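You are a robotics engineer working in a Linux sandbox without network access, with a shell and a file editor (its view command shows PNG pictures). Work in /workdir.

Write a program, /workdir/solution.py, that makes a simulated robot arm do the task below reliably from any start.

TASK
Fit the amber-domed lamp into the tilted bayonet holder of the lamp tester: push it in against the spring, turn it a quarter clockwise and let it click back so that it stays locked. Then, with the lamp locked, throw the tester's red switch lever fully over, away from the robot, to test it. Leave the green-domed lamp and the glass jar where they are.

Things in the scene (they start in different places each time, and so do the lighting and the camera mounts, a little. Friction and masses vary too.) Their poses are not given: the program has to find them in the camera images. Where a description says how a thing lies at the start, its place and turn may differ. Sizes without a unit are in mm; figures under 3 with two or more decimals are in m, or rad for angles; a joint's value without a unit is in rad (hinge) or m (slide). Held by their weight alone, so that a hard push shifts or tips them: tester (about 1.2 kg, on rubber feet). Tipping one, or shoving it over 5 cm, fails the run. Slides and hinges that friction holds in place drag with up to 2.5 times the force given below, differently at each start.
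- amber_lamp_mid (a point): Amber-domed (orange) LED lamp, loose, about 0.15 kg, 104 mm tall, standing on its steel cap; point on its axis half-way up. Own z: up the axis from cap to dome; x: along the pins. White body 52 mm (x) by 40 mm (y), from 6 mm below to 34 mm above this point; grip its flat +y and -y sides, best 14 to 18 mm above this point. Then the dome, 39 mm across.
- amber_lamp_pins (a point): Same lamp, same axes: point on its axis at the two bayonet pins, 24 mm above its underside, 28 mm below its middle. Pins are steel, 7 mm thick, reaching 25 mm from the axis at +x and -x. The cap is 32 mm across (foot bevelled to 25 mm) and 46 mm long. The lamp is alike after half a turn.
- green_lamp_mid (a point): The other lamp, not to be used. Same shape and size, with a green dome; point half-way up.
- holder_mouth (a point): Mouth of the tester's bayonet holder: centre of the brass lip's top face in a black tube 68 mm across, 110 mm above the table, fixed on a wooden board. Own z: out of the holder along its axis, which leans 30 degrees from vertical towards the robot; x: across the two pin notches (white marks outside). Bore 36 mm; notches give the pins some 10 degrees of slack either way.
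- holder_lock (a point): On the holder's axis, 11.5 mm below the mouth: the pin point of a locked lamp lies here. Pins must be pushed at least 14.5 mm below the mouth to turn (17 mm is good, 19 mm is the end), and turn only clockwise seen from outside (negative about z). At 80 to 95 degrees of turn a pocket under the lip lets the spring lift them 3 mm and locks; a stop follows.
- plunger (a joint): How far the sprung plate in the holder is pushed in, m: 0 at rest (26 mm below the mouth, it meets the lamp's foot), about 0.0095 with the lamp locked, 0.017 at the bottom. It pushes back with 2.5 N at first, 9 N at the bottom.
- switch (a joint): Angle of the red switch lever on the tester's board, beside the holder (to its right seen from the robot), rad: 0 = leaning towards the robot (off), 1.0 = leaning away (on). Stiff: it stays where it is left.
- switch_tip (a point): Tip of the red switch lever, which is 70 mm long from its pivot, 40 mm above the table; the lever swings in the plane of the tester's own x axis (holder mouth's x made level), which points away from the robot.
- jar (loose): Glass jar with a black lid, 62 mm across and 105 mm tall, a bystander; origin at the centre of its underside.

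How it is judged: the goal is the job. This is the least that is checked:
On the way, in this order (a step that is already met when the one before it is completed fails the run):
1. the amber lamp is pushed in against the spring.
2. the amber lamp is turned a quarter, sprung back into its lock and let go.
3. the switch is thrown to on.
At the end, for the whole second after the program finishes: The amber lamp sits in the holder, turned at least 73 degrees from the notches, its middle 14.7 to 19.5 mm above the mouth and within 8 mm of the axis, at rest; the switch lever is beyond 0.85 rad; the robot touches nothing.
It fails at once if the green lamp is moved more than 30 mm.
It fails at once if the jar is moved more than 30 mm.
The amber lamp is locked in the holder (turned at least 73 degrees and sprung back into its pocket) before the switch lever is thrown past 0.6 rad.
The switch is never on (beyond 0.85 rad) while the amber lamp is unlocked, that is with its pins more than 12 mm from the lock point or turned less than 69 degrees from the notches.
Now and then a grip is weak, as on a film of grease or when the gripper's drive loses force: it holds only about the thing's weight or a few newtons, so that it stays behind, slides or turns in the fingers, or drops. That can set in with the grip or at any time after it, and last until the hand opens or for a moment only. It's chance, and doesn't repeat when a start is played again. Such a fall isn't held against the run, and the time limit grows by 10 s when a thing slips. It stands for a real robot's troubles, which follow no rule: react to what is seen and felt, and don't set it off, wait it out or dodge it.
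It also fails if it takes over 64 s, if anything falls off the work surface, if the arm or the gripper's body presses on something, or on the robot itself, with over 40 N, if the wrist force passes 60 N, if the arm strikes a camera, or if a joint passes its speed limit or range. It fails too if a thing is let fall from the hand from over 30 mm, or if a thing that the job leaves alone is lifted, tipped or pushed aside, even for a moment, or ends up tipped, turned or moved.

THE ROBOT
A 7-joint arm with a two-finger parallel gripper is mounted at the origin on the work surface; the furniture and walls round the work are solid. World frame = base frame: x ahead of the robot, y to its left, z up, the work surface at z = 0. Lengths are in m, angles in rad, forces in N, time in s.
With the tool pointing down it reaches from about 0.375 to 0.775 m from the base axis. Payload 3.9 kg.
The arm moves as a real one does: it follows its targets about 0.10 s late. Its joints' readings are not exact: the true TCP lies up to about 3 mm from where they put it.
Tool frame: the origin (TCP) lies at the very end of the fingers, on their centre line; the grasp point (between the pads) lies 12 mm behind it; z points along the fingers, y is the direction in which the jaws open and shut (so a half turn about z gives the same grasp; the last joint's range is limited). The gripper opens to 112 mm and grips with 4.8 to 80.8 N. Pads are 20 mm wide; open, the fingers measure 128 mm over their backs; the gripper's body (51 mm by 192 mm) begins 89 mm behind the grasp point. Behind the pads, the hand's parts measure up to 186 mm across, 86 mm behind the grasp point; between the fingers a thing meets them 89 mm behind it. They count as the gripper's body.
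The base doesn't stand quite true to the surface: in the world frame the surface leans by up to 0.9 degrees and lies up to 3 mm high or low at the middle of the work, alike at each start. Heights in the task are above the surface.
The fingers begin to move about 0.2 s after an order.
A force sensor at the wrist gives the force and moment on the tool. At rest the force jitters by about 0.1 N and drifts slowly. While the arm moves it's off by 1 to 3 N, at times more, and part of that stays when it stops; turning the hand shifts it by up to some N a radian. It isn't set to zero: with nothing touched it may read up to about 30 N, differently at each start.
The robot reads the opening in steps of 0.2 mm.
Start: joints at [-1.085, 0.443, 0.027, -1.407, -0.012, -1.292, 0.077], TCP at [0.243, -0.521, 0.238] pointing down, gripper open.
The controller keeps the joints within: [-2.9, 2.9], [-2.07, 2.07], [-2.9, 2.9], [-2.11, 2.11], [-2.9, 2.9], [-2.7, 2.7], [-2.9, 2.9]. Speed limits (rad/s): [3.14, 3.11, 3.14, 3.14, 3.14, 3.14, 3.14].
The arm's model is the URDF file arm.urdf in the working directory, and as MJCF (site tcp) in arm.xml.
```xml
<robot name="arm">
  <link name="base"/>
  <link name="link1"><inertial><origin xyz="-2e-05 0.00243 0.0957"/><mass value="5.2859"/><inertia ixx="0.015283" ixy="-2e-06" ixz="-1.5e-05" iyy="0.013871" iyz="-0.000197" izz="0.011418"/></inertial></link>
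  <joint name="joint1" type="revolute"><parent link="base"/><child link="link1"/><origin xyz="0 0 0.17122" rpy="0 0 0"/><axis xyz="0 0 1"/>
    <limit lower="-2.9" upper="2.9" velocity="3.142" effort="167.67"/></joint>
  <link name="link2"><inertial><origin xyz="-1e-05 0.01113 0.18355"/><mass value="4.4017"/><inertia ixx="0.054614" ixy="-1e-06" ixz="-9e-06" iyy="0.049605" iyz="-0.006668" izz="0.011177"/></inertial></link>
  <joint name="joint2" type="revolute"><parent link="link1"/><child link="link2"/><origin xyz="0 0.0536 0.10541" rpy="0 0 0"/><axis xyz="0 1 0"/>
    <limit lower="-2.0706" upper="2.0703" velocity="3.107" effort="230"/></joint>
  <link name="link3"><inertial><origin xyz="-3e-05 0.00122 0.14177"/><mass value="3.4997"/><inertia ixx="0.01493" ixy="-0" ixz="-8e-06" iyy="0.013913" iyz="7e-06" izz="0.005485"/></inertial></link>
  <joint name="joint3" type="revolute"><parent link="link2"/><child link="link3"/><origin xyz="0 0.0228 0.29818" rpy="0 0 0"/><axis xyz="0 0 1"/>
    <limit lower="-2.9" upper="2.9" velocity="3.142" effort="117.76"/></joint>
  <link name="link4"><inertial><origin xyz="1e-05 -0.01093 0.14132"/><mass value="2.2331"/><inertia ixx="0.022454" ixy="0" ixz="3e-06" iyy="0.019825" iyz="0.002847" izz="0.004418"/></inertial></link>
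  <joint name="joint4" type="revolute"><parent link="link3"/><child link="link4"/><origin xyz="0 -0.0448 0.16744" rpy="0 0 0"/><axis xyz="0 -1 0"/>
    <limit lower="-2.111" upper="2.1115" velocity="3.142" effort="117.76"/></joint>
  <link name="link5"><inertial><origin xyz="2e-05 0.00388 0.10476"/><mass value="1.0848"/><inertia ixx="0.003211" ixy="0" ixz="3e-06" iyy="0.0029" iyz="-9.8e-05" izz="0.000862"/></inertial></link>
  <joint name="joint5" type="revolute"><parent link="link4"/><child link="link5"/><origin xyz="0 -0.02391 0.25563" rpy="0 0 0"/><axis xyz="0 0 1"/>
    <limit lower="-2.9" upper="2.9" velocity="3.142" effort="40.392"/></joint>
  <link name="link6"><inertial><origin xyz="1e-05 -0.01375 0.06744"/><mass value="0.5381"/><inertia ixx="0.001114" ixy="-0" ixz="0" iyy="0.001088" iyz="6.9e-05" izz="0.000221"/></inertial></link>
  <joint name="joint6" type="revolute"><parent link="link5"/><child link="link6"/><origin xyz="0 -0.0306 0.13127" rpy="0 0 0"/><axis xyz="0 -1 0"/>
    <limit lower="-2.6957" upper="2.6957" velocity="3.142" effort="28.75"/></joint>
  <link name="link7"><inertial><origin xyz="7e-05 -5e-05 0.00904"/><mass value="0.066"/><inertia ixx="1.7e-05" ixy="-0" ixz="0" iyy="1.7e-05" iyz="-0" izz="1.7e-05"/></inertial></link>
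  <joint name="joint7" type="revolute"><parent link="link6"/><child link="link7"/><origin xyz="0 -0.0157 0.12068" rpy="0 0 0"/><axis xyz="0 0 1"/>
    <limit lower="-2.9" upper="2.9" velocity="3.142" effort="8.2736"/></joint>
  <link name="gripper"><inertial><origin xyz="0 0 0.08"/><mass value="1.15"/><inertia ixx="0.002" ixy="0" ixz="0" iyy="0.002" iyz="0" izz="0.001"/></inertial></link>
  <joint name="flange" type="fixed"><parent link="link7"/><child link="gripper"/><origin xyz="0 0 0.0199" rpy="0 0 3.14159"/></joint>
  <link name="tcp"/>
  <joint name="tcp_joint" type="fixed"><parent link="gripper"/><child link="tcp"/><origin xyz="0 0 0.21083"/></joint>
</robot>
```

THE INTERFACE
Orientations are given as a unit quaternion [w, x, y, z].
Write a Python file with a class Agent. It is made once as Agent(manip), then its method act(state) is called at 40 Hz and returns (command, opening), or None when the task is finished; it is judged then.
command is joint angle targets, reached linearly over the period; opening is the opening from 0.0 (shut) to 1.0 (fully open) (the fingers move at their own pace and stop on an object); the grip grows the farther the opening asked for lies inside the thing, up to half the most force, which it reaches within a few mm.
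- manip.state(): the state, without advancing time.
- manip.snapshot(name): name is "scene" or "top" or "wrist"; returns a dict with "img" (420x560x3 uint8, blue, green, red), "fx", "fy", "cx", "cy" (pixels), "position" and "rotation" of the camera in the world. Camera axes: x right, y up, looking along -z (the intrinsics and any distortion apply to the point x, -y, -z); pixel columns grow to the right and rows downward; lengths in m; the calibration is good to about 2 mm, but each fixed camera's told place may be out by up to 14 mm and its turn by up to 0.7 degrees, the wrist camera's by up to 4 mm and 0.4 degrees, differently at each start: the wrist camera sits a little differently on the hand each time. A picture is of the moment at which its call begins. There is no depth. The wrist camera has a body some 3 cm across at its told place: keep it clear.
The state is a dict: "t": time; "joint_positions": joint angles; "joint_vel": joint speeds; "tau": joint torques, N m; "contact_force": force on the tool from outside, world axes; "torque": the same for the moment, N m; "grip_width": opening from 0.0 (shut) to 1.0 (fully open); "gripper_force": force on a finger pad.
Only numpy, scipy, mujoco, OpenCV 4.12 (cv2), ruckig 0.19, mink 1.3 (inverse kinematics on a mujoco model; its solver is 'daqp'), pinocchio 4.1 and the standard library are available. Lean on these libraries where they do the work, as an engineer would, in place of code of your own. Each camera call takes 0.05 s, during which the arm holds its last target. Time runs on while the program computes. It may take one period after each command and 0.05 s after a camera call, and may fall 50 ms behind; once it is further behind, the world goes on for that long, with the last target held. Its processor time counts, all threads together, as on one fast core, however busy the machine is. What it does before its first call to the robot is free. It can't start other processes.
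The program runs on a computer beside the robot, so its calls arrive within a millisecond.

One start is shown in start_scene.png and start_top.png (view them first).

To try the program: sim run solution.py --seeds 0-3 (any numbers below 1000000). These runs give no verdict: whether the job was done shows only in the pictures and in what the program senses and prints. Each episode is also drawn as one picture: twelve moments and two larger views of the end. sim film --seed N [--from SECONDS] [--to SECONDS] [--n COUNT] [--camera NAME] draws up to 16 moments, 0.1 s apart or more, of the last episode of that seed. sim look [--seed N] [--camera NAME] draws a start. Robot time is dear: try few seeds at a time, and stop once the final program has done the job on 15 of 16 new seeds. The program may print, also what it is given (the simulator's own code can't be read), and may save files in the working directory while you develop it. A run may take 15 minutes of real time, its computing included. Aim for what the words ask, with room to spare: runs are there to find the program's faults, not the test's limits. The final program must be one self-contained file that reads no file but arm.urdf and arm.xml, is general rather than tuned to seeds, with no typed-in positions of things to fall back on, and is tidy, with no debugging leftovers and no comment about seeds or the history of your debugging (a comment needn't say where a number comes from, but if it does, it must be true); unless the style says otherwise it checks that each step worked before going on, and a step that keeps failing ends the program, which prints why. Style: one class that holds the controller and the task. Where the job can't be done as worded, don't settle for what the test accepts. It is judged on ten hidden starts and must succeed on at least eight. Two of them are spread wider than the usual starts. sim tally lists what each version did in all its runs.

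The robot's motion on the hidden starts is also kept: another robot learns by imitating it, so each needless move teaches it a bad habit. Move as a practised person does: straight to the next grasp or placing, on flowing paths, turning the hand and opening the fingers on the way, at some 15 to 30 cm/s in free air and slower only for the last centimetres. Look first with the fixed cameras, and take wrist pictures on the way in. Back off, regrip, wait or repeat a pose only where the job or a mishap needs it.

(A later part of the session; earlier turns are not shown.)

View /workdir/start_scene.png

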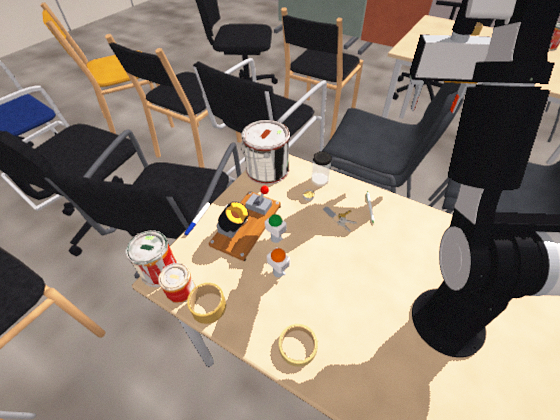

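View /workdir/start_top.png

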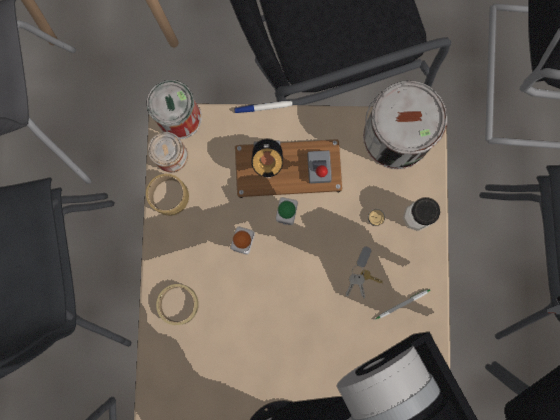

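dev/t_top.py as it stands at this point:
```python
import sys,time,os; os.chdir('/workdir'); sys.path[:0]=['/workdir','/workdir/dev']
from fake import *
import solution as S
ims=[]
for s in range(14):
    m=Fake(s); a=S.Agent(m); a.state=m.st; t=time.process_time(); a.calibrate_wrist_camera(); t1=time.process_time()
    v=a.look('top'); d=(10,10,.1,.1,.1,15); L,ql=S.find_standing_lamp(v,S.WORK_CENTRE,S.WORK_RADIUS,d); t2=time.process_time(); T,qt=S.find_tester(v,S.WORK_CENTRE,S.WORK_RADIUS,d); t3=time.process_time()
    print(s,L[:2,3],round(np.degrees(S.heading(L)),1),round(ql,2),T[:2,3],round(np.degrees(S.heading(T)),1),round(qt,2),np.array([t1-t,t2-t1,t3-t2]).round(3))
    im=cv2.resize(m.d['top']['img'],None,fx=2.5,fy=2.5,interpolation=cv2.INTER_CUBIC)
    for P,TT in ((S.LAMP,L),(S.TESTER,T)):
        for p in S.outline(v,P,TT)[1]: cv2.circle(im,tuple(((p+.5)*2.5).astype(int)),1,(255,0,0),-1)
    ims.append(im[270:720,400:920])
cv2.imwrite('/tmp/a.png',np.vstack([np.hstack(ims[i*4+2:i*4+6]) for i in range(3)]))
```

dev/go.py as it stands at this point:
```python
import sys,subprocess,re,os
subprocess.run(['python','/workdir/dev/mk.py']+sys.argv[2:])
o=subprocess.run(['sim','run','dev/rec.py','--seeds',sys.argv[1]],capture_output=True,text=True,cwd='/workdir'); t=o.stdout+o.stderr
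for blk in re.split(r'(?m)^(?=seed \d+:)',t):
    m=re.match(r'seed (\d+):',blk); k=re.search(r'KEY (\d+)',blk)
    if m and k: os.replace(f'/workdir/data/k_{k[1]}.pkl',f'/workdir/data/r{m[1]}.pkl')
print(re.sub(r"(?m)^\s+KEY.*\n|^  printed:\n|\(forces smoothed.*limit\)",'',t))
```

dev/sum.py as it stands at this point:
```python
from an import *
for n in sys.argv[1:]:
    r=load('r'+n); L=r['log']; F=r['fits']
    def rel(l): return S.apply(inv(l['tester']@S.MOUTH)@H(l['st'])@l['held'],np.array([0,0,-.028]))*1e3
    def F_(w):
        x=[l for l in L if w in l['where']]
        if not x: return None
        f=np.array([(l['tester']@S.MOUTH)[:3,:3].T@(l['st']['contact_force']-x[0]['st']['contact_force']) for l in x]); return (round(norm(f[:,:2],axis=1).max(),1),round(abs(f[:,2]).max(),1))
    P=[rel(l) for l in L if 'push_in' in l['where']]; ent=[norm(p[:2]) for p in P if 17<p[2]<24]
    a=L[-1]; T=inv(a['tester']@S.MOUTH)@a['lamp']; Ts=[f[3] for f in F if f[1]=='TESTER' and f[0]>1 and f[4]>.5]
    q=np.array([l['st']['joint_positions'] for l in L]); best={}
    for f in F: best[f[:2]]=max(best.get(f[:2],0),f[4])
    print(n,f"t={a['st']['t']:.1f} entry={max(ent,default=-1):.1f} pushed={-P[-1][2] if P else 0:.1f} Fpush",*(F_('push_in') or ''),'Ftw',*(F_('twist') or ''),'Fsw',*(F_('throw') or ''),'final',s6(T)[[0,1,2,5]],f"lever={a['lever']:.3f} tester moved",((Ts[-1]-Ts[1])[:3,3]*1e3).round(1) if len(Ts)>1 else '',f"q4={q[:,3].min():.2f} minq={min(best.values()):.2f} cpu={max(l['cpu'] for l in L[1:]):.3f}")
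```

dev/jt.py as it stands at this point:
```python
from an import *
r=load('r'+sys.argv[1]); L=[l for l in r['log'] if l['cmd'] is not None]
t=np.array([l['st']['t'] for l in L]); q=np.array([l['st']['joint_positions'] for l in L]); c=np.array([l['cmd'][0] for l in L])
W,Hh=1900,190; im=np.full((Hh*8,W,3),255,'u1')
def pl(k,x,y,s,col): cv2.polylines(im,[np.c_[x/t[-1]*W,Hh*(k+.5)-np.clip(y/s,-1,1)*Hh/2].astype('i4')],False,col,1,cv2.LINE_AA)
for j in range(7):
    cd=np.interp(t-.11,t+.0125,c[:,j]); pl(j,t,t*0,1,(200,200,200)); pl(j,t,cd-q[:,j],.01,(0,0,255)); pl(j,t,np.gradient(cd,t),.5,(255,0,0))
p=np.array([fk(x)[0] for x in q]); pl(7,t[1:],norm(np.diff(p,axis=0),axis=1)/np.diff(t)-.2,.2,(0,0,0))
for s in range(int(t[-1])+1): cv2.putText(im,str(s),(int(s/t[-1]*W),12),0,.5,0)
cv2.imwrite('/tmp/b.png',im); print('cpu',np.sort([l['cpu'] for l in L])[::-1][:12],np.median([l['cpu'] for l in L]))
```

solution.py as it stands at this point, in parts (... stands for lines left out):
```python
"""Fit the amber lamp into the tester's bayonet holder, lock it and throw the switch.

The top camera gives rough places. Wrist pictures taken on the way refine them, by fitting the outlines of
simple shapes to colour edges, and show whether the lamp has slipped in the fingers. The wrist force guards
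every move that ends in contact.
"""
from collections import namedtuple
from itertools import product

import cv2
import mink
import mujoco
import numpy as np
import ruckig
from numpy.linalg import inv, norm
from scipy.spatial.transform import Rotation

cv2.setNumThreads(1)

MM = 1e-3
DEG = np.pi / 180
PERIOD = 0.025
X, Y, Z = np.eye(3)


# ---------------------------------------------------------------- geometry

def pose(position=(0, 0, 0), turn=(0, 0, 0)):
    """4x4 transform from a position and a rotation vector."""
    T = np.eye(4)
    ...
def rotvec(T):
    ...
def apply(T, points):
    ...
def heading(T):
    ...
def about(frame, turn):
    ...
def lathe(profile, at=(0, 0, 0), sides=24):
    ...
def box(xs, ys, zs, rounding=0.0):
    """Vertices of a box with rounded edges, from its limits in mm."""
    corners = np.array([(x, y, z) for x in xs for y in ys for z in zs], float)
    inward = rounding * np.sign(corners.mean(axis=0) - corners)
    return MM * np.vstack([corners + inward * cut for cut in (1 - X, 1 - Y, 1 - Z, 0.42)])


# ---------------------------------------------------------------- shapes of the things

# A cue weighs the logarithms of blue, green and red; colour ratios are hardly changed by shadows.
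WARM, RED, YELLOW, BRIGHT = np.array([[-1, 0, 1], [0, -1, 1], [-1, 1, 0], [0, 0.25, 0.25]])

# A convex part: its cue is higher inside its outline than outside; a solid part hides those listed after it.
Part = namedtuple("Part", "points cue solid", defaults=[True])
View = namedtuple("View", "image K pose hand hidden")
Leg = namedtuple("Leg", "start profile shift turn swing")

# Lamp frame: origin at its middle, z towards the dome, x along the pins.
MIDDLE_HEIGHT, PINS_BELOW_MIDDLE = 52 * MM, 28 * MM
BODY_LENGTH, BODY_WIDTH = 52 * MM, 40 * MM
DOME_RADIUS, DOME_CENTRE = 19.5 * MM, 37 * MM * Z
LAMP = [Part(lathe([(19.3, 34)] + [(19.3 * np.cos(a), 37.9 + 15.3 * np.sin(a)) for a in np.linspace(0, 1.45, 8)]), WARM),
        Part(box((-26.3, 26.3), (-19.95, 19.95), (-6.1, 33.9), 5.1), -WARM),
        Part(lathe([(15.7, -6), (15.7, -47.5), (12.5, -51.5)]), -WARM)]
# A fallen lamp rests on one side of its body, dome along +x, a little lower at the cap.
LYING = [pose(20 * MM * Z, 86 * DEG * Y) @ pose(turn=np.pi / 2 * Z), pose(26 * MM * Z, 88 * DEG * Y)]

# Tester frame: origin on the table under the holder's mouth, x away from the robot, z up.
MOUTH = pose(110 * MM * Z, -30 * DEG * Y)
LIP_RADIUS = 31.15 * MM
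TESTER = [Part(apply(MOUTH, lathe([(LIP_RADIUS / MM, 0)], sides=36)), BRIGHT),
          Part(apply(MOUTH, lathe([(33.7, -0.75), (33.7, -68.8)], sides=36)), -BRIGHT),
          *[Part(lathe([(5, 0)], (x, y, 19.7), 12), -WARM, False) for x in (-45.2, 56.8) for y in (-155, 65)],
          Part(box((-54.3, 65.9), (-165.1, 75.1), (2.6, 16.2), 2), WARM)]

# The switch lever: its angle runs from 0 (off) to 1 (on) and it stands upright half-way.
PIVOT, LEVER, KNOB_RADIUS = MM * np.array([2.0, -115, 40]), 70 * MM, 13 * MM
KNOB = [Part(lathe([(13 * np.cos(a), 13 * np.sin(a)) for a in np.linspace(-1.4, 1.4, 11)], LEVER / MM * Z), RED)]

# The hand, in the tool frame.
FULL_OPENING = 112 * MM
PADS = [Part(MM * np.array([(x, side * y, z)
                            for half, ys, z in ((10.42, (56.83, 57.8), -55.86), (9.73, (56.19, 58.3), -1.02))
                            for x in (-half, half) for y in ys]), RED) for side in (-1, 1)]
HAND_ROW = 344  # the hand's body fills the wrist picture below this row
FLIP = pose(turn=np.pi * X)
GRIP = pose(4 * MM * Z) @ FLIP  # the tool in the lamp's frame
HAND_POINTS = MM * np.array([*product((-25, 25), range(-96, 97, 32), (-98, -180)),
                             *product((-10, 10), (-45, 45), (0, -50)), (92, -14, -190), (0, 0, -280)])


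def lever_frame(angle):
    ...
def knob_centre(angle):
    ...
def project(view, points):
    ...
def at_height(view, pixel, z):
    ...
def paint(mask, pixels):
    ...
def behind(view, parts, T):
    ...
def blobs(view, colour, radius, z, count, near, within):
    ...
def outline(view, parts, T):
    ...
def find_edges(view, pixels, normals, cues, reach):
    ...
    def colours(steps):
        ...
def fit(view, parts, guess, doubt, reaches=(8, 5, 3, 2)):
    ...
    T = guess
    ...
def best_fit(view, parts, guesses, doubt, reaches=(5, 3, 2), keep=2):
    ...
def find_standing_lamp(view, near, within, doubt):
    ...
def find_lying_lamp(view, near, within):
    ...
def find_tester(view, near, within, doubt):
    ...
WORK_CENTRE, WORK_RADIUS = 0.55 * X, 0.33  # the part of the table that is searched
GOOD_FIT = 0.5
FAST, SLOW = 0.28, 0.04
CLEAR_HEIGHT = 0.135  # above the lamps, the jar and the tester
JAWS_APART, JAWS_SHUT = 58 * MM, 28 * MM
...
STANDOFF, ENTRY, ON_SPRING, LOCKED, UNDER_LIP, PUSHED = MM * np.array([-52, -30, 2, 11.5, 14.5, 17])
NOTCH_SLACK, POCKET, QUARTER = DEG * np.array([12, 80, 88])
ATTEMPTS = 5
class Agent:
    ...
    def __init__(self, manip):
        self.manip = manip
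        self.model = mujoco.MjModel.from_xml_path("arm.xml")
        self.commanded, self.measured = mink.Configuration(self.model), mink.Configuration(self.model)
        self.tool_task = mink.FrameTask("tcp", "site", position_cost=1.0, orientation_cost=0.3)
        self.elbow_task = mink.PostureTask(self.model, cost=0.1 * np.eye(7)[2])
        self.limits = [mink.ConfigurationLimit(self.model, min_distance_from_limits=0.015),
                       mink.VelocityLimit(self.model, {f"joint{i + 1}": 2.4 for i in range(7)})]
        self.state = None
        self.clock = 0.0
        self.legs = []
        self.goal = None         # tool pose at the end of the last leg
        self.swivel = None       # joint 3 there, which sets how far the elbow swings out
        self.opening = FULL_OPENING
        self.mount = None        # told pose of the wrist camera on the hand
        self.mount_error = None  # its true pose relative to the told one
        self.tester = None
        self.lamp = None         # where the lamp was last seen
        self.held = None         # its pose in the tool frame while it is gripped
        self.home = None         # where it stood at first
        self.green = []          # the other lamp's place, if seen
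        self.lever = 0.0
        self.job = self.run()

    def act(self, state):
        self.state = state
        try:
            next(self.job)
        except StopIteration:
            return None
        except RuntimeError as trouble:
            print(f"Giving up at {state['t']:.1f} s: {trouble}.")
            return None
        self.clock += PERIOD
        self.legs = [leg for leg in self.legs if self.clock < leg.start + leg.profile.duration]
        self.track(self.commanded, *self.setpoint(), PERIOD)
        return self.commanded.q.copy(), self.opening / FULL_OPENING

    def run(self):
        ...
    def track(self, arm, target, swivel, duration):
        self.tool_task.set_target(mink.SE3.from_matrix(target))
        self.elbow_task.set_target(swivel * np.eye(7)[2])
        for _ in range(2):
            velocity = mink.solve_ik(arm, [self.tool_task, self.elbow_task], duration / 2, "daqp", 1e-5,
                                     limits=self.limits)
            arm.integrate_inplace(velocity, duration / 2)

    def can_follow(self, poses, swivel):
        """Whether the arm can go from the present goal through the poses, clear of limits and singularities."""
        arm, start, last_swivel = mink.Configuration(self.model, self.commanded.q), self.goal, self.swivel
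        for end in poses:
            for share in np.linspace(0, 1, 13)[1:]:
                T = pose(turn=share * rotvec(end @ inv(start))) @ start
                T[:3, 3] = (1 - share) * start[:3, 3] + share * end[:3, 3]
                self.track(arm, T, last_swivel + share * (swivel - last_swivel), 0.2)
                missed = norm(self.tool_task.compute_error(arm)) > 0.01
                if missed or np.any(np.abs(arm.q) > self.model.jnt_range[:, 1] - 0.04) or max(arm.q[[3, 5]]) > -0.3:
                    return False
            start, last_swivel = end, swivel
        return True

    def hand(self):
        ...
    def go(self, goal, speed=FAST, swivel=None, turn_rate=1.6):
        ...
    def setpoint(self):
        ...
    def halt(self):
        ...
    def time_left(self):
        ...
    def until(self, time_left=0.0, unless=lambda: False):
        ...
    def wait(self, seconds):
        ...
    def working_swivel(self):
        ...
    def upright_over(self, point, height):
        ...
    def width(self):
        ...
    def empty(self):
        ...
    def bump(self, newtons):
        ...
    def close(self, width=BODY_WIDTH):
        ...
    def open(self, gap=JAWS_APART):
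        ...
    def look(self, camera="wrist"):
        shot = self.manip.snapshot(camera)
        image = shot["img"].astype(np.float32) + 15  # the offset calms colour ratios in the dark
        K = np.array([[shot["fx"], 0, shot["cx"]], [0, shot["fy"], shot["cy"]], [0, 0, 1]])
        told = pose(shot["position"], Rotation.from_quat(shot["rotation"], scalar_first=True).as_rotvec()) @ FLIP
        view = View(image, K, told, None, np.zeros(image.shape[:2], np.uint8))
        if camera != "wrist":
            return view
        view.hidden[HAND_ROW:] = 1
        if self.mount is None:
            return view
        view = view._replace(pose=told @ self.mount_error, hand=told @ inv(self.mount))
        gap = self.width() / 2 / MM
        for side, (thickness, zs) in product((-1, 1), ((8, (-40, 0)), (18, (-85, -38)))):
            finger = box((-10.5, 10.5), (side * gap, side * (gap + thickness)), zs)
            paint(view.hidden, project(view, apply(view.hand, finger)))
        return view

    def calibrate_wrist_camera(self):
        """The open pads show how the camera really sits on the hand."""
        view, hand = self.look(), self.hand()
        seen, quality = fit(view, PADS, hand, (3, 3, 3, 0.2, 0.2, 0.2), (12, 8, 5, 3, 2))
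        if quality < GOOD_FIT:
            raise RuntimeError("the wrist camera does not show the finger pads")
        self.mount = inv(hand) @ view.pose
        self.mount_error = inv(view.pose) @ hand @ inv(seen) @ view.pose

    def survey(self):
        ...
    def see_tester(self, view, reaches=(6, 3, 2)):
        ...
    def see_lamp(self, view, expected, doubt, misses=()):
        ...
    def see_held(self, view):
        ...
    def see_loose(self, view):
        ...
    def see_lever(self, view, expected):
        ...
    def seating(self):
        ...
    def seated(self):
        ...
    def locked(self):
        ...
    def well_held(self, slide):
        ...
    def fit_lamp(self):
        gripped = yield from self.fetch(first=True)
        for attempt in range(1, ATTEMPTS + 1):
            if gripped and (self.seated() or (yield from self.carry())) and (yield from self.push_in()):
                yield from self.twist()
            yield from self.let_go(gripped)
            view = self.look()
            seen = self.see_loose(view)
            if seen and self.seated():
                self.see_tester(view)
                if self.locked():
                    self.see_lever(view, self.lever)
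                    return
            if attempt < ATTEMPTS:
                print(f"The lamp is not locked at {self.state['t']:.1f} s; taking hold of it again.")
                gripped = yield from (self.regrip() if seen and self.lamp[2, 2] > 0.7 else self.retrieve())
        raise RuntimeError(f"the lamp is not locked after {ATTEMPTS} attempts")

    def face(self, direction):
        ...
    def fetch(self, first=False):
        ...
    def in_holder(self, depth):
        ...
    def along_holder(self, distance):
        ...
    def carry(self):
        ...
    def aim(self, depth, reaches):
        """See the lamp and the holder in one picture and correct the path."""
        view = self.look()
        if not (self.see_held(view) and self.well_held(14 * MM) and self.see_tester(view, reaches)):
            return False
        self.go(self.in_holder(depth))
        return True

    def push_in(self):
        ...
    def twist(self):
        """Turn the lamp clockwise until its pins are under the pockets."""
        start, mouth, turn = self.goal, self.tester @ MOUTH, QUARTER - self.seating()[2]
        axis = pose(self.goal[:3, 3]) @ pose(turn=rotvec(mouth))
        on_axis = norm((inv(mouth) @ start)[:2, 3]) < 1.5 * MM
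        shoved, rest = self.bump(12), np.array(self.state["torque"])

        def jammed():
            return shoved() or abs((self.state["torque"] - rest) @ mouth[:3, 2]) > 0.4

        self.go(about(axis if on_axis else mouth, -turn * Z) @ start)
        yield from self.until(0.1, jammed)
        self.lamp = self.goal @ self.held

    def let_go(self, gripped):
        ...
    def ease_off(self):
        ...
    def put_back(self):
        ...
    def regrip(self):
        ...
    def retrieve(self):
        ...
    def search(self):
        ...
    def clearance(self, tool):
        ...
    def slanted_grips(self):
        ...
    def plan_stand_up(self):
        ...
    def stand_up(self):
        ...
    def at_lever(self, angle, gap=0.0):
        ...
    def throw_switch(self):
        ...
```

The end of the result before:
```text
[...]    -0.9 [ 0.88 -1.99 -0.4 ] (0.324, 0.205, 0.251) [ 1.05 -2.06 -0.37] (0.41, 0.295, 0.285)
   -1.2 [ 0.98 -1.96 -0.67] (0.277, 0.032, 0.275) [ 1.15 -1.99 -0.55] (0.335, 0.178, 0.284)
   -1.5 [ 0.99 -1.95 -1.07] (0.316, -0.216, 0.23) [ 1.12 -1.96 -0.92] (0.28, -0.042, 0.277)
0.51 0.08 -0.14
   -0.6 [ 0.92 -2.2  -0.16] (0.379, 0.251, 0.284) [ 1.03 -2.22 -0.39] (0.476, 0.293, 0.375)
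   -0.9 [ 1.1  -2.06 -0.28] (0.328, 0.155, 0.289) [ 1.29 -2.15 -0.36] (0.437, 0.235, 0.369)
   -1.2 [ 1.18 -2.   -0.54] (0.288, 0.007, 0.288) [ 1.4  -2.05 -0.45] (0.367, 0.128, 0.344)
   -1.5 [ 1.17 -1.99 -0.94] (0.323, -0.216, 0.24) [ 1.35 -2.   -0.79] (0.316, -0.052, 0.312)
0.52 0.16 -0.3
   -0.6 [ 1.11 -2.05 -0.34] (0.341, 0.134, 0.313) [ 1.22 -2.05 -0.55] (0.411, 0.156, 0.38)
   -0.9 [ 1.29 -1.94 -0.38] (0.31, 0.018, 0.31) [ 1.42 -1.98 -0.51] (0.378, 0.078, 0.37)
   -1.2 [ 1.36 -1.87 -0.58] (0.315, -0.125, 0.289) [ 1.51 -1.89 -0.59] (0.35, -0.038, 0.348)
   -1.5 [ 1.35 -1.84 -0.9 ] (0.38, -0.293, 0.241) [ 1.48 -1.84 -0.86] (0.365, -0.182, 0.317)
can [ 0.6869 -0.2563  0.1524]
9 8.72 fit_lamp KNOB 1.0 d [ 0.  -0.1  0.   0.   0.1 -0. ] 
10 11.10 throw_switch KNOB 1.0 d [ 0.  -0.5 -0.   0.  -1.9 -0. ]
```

```bash
cd /workdir; python - <<'E'
s=open('solution.py').read()
s=s.replace('''HAND_ROW = 344  # the hand's body fills the wrist picture below this row
''','''HAND_BODY = box((-26, 26.3), (-96, 96), (-125, -110))
''')
s=s.replace('''        view.hidden[HAND_ROW:] = 1
        if self.mount is None:
            return view
        view = view._replace(pose=told @ self.mount_error, hand=told @ inv(self.mount))
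''','''        if self.mount is None:
            self.mount = inv(self.hand()) @ told
            return view._replace(hand=self.hand())
        view = view._replace(pose=told @ self.mount_error, hand=told @ inv(self.mount))
        paint(view.hidden, project(view, apply(view.hand, HAND_BODY)))
''')
s=s.replace('''        view, hand = self.look(), self.hand()
        seen, quality = fit(view, PADS, hand,''','''        view = self.look()
        seen, quality = fit(view, PADS, view.hand,''').replace('''        self.mount = inv(hand) @ view.pose
        self.mount_error = inv(view.pose) @ hand @''','''        self.mount_error = inv(view.pose) @ view.hand @''')
s=s.replace('''        return self.commanded.q.copy(), self.opening / FULL_OPENING
''','''        return self.commanded.q + self.unstick(), self.opening / FULL_OPENING
''')
s=s.replace('''    def can_follow(''','''    def unstick(self):
        """Joints stick for a moment when they reverse; a little feedback on their lag keeps the path straight."""
        self.sent.append((self.state["t"], *self.commanded.q))
        times, *angles = np.transpose(self.sent)
        due = [np.interp(self.state["t"] - ARM_LAG, times, joint) for joint in angles]
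        behind_by = np.clip(due - np.asarray(self.state["joint_positions"]), -0.006, 0.006)
        self.nudge += 0.25 * (1.5 * behind_by - self.nudge)
        return self.nudge

    def can_follow(''')
s=s.replace("PERIOD = 0.025\n","PERIOD = 0.025\nARM_LAG = 0.12\n").replace("import namedtuple","import deque, namedtuple")
s=s.replace('''        self.legs = []
        self.goal = None ''','''        self.legs = []
        self.sent = deque(maxlen=8)
        self.nudge = np.zeros(7)
        self.goal = None ''')
s=s.replace("[:2, 3]) < 1.5 * MM","[:2, 3]) < 1.0 * MM")
open('solution.py','w').write(s)
E
python dev/t_top.py | head -3
cat > dev/over.py <<'E'
_al=Agent.at_lever
def at_lever(self,angle,gap=0.0): return _al(self,angle,gap-(0.005 if angle==1.0 and gap==0 else 0))
Agent.at_lever=at_lever
E
python dev/go.py 4 dev/over.py; python dev/sum.py 4;  python dev/an.py 4 3.2 12 | tail -n +6; python dev/jt.py 4
```

View /tmp/b.png

```text
0 [0.4775 0.1289] 15.9 0.84 [0.5743 0.0884] -11.6 0.93 [0.03  0.035 0.021]
1 [0.4285 0.2236] -6.0 0.77 [0.5904 0.1336] 10.4 0.97 [0.006 0.013 0.013]
2 [0.4457 0.2344] 73.8 0.92 [0.602  0.1005] -9.5 0.96 [0.006 0.013 0.02 ]
seed 4: ran (13.95 s)
  peaks : {'wrist_N': 7.43, 'joint_speed': 0.52}
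seed 4 drawn, picture: /workdir/pics/film_26_4.png
1 run

4 t=12.6 entry=1.0 pushed=16.5 Fpush 2.3 8.6 Ftw 3.2 1.4 Fsw 6.5 4.1 final [ -5.   -0.7  18.  -89.2] lever=0.967 tester moved [ 5.9 -0.2  2.2] q4=-1.82 minq=0.84 cpu=0.017
2 2.45 fit_lamp/fetch LAMP 0.96 d [-0.  -0.  -0.1  0.1  0.  -0.1] inhand [  -1.7  -52.7  112.9   -0.    -0.6 -175.7]
2 2.45 fit_lamp/fetch LAMP 0.94 d [  0.1   0.2  -0.    0.2   0.  -10.9] inhand [  -1.6  -52.7  112.8   -0.2   -0.4 -175.6]
3 2.98 fit_lamp/fetch LAMP 0.92 d [ 0.4 -0.1 -0.   0.  -0.  -0.3] inhand [ 2.2  3.3 70.4 -0.3 -0.   1.6]
4 4.05 fit_lamp/carry LAMP 0.86 d [ 0.5 -1.2 -0.4  0.  -0.   0. ] inhand [ 0.   0.2 -0.4  0.1  0.  -0.1]
5 4.33 fit_lamp/carry LAMP 0.92 d [ 0.1 -0.2  0.  -0.  -0.2  0.1] inhand [ 0.2  0.2 -0.4 -0.   0.2 -0.1]
6 4.97 fit_lamp/carry LAMP 0.89 d [-0.2  0.  -0.1 -0.  -0.1  0.1] inhand [ 0.   0.2 -0.3 -0.   0.1 -0.1]
6 4.97 fit_lamp/carry TESTER 0.95 d [ 0.5  1.7 -2.4 -0.2  0.3  0.2] [607.2  92.5  -5.4  -0.1   0.3  -9.8]
7 5.55 fit_lamp/carry LAMP 0.89 d [-0.4  0.   0.1  0.   0.4  0.1] inhand [-0.3  0.2 -0.4  0.  -0.4 -0.1]
7 5.55 fit_lamp/carry TESTER 0.97 d [ 0.2 -0.8 -0.3 -0.1  0.  -0. ] [607.3  91.7  -5.8  -0.2   0.3  -9.8]
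8 7.05 fit_lamp/push_in LAMP 0.89 d [ 0.1  0.   2.1  0.  -0.   0. ] inhand [-0.5  0.2 -2.5  0.   0.  -0. ]
8 7.05 fit_lamp/push_in TESTER 0.95 d [ 0.7  0.4  0.5  0.  -0.   0. ] [608.1  92.   -5.3  -0.1   0.3  -9.8]
9 7.42 fit_lamp/push_in LAMP 0.89 d [-0.   0.  -0.1  0.  -0.1  0.1] inhand [-0.5  0.2 -2.4  0.   0.1 -0.1]
9 7.42 fit_lamp/push_in TESTER 0.95 d [-0. -0.  0. -0.  0.  0.] [608.   92.   -5.2  -0.2   0.3  -9.7]
10 9.38 fit_lamp LAMP 0.99 d [ 0.5  0.6  0.4 -0.1 -0.2  0. ] inhand [ 0.2 -0.8 -2.2 -0.   0.3 -0. ]
10 9.38 fit_lamp TESTER 0.94 d [ 0.6  0.7 -0.1 -0.  -0.1 -0. ] [608.8  92.5  -5.4  -0.2   0.2  -9.7]
10 9.38 fit_lamp KNOB 1.0 d [ 0.  -0.  -0.   0.   6.4 -0. ] 
11 11.75 throw_switch TESTER 0.89 d [ 4.6 -0.3  1.8 -0.1  0.   1.2] [613.2  91.5  -3.5  -0.3   0.2  -8.5]
11 11.75 throw_switch KNOB 1.0 d [ 0.  -0.8 -0.   0.  -1.9 -0. ] 
3.20 ch/close/until v0.150 pins [-83.2 -67.4  64. ] -32 F [0. 0. 0.] Mz -0.01 w 58.0 0.0
3.30 ch/close/until v0.136 pins [-90.4 -66.3  51.6] -32 F [-0.5  0.6  0.5] Mz -0.01 w 58.0 0.0
3.40 ch/close/until v0.122 pins [-97.2 -66.5  40.1] -32 F [-0.8  1.  -0. ] Mz 0.0 w 58.0 0.0
3.50 ch/close/until v0.059 pins [-102.3  -68.1   31.4] -32 F [-2.2  0.5 -0.3] Mz 0.0 w 58.0 0.0
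3.60 mp/fetch/close v0.002 pins [-103.7  -68.6   28.9] -32 F [-1.4  0.7 -0.1] Mz -0.01 w 52.9 0.0
3.70 mp/fetch/close v0.002 pins [-103.7  -68.5   28.9] -32 F [-0.9  2.1 -0.3] Mz 0.03 w 41.4 0.1
3.80 fit_lamp/carry v0.001 pins [-133.3  -67.8  -22.4] -32 F [-1.4  0.1  0.7] Mz -0.02 w 39.7 40.3
3.90 fit_lamp/carry v0.028 pins [-133.   -67.1  -21.8] -32 F [-3.3  0.7 -1.4] Mz 0.01 w 39.9 35.0
4.00 fit_lamp/carry v0.111 pins [-131.2  -68.7  -16.7] -32 F [-3.7 -1.  -2.2] Mz 0.01 w 39.9 30.5
4.15 mp/carry/until v0.138 pins [-119.   -68.1    0.9] -32 F [-2.5 -0.9 -1. ] Mz -0.01 w 39.9 30.4
4.25 mp/carry/until v0.262 pins [-111.   -67.8   17.3] -32 F [-4.7 -0.5 -3.7] Mz -0.0 w 39.9 30.4
4.40 mp/carry/until v0.164 pins [-90.4 -67.8  50.2] -32 F [-0.9 -0.4  2. ] Mz -0.01 w 39.9 30.4
4.50 mp/carry/until v0.208 pins [-82.7 -68.4  64.7] -32 F [-3.5 -0.1 -2. ] Mz -0.0 w 39.9 30.4
4.60 mp/carry/until v0.157 pins [-70.4 -67.9  81.2] -31 F [-1.4 -0.3 -0.6] Mz -0.01 w 39.9 30.4
4.70 mp/carry/until v0.134 pins [-59.6 -63.3  88.5] -29 F [-0.8 -0.3 -0.1] Mz -0.01 w 39.9 30.4
4.80 mp/carry/until v0.149 pins [-48.3 -55.3  84.3] -24 F [ 0.2 -1.2  0.9] Mz -0.01 w 39.9 30.4
4.90 mp/carry/until v0.198 pins [-38.7 -41.8  76.1] -18 F [-1.8  0.6 -1. ] Mz 0.01 w 39.9 30.4
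5.05 mp/carry/until v0.105 pins [-20.5 -20.8  67.4] -9 F [-2.9  3.2 -2. ] Mz 0.01 w 39.9 30.4
5.15 mp/carry/until v0.107 pins [-11.6 -13.6  62.8] -5 F [-2.   1.9 -0.5] Mz 0.03 w 39.9 30.4
5.25 mp/carry/until v0.089 pins [-5.1 -5.1 58. ] -2 F [-2.3  0.8 -2. ] Mz 0.02 w 39.9 30.4
5.35 mp/carry/until v0.052 pins [ 0.3 -0.5 54.6] -1 F [-3.2  0.2 -0.5] Mz 0.02 w 39.9 30.4
5.45 mp/carry/until v0.076 pins [ 1.8  2.1 50.5] 0 F [-2.5  0.1 -0.6] Mz 0.02 w 39.9 30.4
5.55 /push_in/until v0.082 pins [-2.9  2.5 43.8] 0 F [-2.5  1.  -1. ] Mz 0.02 w 39.9 30.4
5.70 /push_in/until v0.064 pins [-3.1 -1.1 35. ] 0 F [-1.5 -0.5  0.1] Mz 0.02 w 39.9 30.4
5.80 /push_in/until v0.053 pins [ 0.4  0.3 29.5] 0 F [-0.9  0.3 -0.4] Mz 0.02 w 39.9 30.4
5.90 /push_in/until v0.040 pins [-0.   0.6 25. ] 0 F [-2.3 -0.2 -0.5] Mz 0.03 w 39.9 30.4
6.00 /push_in/until v0.039 pins [-0.9  0.2 21.4] 0 F [-2.5 -0.3 -0.7] Mz 0.02 w 39.9 30.4
6.10 /push_in/until v0.045 pins [ 0.  -0.  17.3] 0 F [-2.2  0.6 -0.5] Mz 0.03 w 39.9 30.4
6.20 /push_in/until v0.042 pins [ 0.3 -0.2 12.9] 0 F [-1.8  0.8 -0.5] Mz 0.03 w 39.9 30.4
6.30 /push_in/until v0.037 pins [-0.2 -0.1  8.9] 0 F [-2.4 -0.1 -0.3] Mz 0.02 w 39.9 30.4
6.40 /push_in/until v0.039 pins [0.  0.1 5.2] 0 F [-1.7 -0.2 -0.5] Mz 0.02 w 39.9 30.4
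6.50 /push_in/until v0.042 pins [0.4 0.  1.2] 0 F [-2.5  0.7 -0.8] Mz 0.02 w 39.9 30.4
6.60 /push_in/until v0.039 pins [ 0.4 -0.2 -3. ] 0 F [-2.2  0.6  2.2] Mz 0.03 w 39.9 30.4
6.70 /push_in/until v0.038 pins [ 0.5 -0.1 -6.8] 0 F [-1.6 -0.5  2.9] Mz 0.02 w 39.9 30.4
6.80 /push_in/until v0.040 pins [  0.7  -0.1 -10.7] 0 F [-3.3  0.8  4.4] Mz 0.02 w 39.7 40.4
6.90 /push_in/until v0.032 pins [  0.7  -0.1 -14.7] 0 F [-1.5  0.9  5.6] Mz 0.01 w 39.7 40.4
7.00 p/push_in/wait v0.007 pins [  0.6  -0.1 -16.9] 0 F [-0.8  0.8  6.4] Mz 0.01 w 39.7 40.4
7.15 /push_in/until v0.000 pins [ -0.1  -0.3 -15.3] 0 F [-1.3 -0.5  7.1] Mz 0.03 w 39.7 40.4
7.25 /push_in/until v0.004 pins [ -0.1  -0.3 -15.3] 0 F [-1.7 -1.2  7.2] Mz 0.01 w 39.7 40.4
7.35 p/push_in/wait v0.008 pins [ -0.2  -0.3 -16.1] 0 F [-0.8  0.3  7.3] Mz 0.02 w 39.7 40.4
7.50 mp/twist/until v0.002 pins [ -0.1  -0.3 -17.2] 0 F [-1.9  0.7  7.7] Mz 0.03 w 39.7 40.4
7.60 mp/twist/until v0.000 pins [ -0.1  -0.3 -17.2] 0 F [-1.8  0.8  7.6] Mz 0.04 w 39.7 40.4
7.70 mp/twist/until v0.000 pins [ -0.2  -0.3 -17.2] -1 F [-1.7  0.5  7.7] Mz 0.0 w 39.7 40.4
7.80 mp/twist/until v0.001 pins [ -0.3  -0.3 -17.2] -4 F [-1.5  0.2  7. ] Mz 0.0 w 39.7 40.4
7.90 mp/twist/until v0.000 pins [ -0.4  -0.2 -17.2] -9 F [-1.5  1.5  7.5] Mz -0.0 w 39.7 40.4
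8.00 mp/twist/until v0.000 pins [ -0.4  -0.1 -17.2] -17 F [-3.   1.8  8.3] Mz -0.0 w 39.7 40.4
8.10 mp/twist/until v0.000 pins [ -0.4  -0.1 -17.2] -26 F [-3.  -0.9  7. ] Mz -0.02 w 39.7 40.4
8.20 mp/twist/until v0.000 pins [ -0.4   0.  -17.2] -35 F [-2.3 -1.   7.2] Mz -0.02 w 39.7 40.4
8.30 mp/twist/until v0.002 pins [ -0.6   0.1 -17.2] -45 F [-1.7  1.4  8.3] Mz -0.03 w 39.7 40.4
8.40 mp/twist/until v0.000 pins [ -0.7   0.2 -17.2] -54 F [-4.2  0.3  8. ] Mz -0.04 w 39.7 40.4
8.50 mp/twist/until v0.000 pins [ -0.7   0.3 -17.2] -63 F [-4.6  0.1  8.5] Mz -0.04 w 39.7 40.4
8.60 mp/twist/until v0.004 pins [ -0.6   0.2 -17.3] -72 F [-3.9 -0.1  7. ] Mz -0.04 w 39.7 40.4
8.70 mp/twist/until v0.000 pins [ -0.4  -0.1 -17.3] -79 F [-2.7  0.8  7.5] Mz -0.06 w 39.7 40.4
8.80 mp/twist/until v0.000 pins [ -0.4  -0.1 -17.3] -85 F [-2.1  1.   7.7] Mz -0.06 w 39.7 40.4
8.90 ease_off/until v0.000 pins [ -0.4  -0.1 -17.3] -87 F [-2.5  1.2  7.8] Mz -0.07 w 39.7 40.4
9.00 ease_off/until v0.003 pins [ -0.3  -0.1 -17.3] -88 F [-2.6  0.5  7.6] Mz -0.06 w 39.7 40.4
9.10 mp/let_go/open v0.031 pins [  0.2  -1.5 -16.2] -88 F [-3.   1.1  7.3] Mz -0.05 w 39.7 40.4
9.20 mp/let_go/open v0.032 pins [  1.2  -0.9 -13. ] -88 F [-2.6 -0.6  6.9] Mz -0.05 w 39.7 40.4
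9.30 mp/let_go/open v0.015 pins [ -0.1   0.5 -10.9] -88 F [-2.   0.9  0.6] Mz -0.06 w 42.6 0.0
9.45 ow_switch/wait v0.001 pins [ -1.1  -0.3 -10.6] -88 F [-2.   0.4  0.4] Mz -0.06 w 56.3 0.0
9.55 ow_switch/wait v0.008 pins [ -1.1  -0.1 -10.6] -88 F [-1.6  0.3  0.6] Mz -0.05 w 57.8 0.0
9.65 ow_switch/wait v0.056 pins [ -0.9  -0.3 -10.9] -88 F [-1.2  1.4  1. ] Mz -0.05 w 58.0 0.0
9.75 w_switch/until v0.164 pins [ -2.3 -10.4 -11.5] -88 F [-1.7  1.6  0.9] Mz -0.05 w 58.0 0.0
9.85 w_switch/until v0.208 pins [ -1.3 -28.5  -9.3] -88 F [-2.6 -0.7  0.9] Mz -0.06 w 58.0 0.0
9.95 w_switch/until v0.202 pins [  2.  -48.3  -6.5] -88 F [ 0.  -0.4  1.6] Mz -0.05 w 58.0 0.0
10.05 w_switch/until v0.189 pins [ -4.1 -67.8  -4.9] -89 F [-5.7 -0.6  1.1] Mz -0.04 w 58.0 0.0
10.15 w_switch/until v0.195 pins [ -2.3 -86.2  -0.9] -89 F [-3.   0.3  1.1] Mz -0.05 w 58.0 0.0
10.25 w_switch/until v0.143 pins [  -1.2 -103.3    1.6] -90 F [-0.3  1.5  0.9] Mz -0.05 w 58.0 0.0
10.35 w_switch/until v0.136 pins [  -7.4 -114.4   -2.7] -90 F [-1.8  0.6 -0.3] Mz -0.06 w 58.0 0.0
10.45 w_switch/until v0.132 pins [ -15.8 -116.8  -12.3] -90 F [-3.3 -0.3  0.1] Mz -0.05 w 58.0 0.0
10.55 w_switch/until v0.099 pins [ -20.8 -110.6  -22.1] -90 F [-2.5  1.3  0.5] Mz -0.06 w 58.0 0.0
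10.65 w_switch/until v0.068 pins [ -25.7 -111.8  -29.3] -90 F [-3.2 -0.   0.1] Mz -0.05 w 58.0 0.0
10.75 w_switch/until v0.058 pins [ -27.3 -116.2  -33.6] -90 F [-3.7 -1.7 -0.2] Mz -0.06 w 58.0 0.0
10.85 w_switch/until v0.085 pins [ -20.4 -113.5  -37.2] -90 F [-2.8  0.3  2.2] Mz -0.09 w 58.0 1.5
10.95 w_switch/until v0.081 pins [ -14.  -112.5  -40.3] -90 F [-2.6  1.2  4. ] Mz -0.04 w 58.0 1.3
11.05 w_switch/until v0.079 pins [  -8.7 -113.6  -45.2] -90 F [-3.6  2.   4.4] Mz -0.03 w 58.0 1.1
11.15 w_switch/until v0.081 pins [  -3.4 -114.2  -49.9] -90 F [-2.7  0.2  3.3] Mz -0.05 w 58.0 1.0
11.25 w_switch/until v0.084 pins [   3.1 -113.9  -53.7] -90 F [-3.6 -1.1  2.2] Mz -0.09 w 58.0 1.0
11.35 w_switch/until v0.076 pins [   9.1 -113.8  -57.9] -90 F [-5.5 -1.6  0.3] Mz -0.11 w 58.0 1.0
11.45 w_switch/until v0.078 pins [  14.2 -113.6  -62.3] -90 F [-5.3  1.1 -1.1] Mz -0.07 w 58.0 1.3
11.55 w_switch/until v0.058 pins [  19.8 -113.5  -66.6] -90 F [-6.2  1.5 -1.1] Mz -0.04 w 58.0 1.6
11.65 ow_switch/wait v0.031 pins [  23.4 -114.2  -69.2] -90 F [-5.1  2.1  1.8] Mz 0.01 w 58.0 2.1
11.75 ow_switch/wait v0.003 pins [  18.2 -115.6  -68. ] -91 F [-5.5  0.8 -1.2] Mz -0.05 w 58.0 1.4
11.90 w_switch/until v0.000 pins [  18.2 -115.6  -67.8] -91 F [-4.5  0.5 -0.2] Mz -0.05 w 58.0 1.0
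12.00 w_switch/until v0.037 pins [  17.6 -115.9  -67.7] -91 F [-0.6 -0.1  0.4] Mz -0.05 w 58.0 0.0
cpu [0.0512 0.0172 0.0168 0.0138 0.0128 0.0126 0.0123 0.0082 0.0072 0.0072 0.0071 0.0012] 0.0
```

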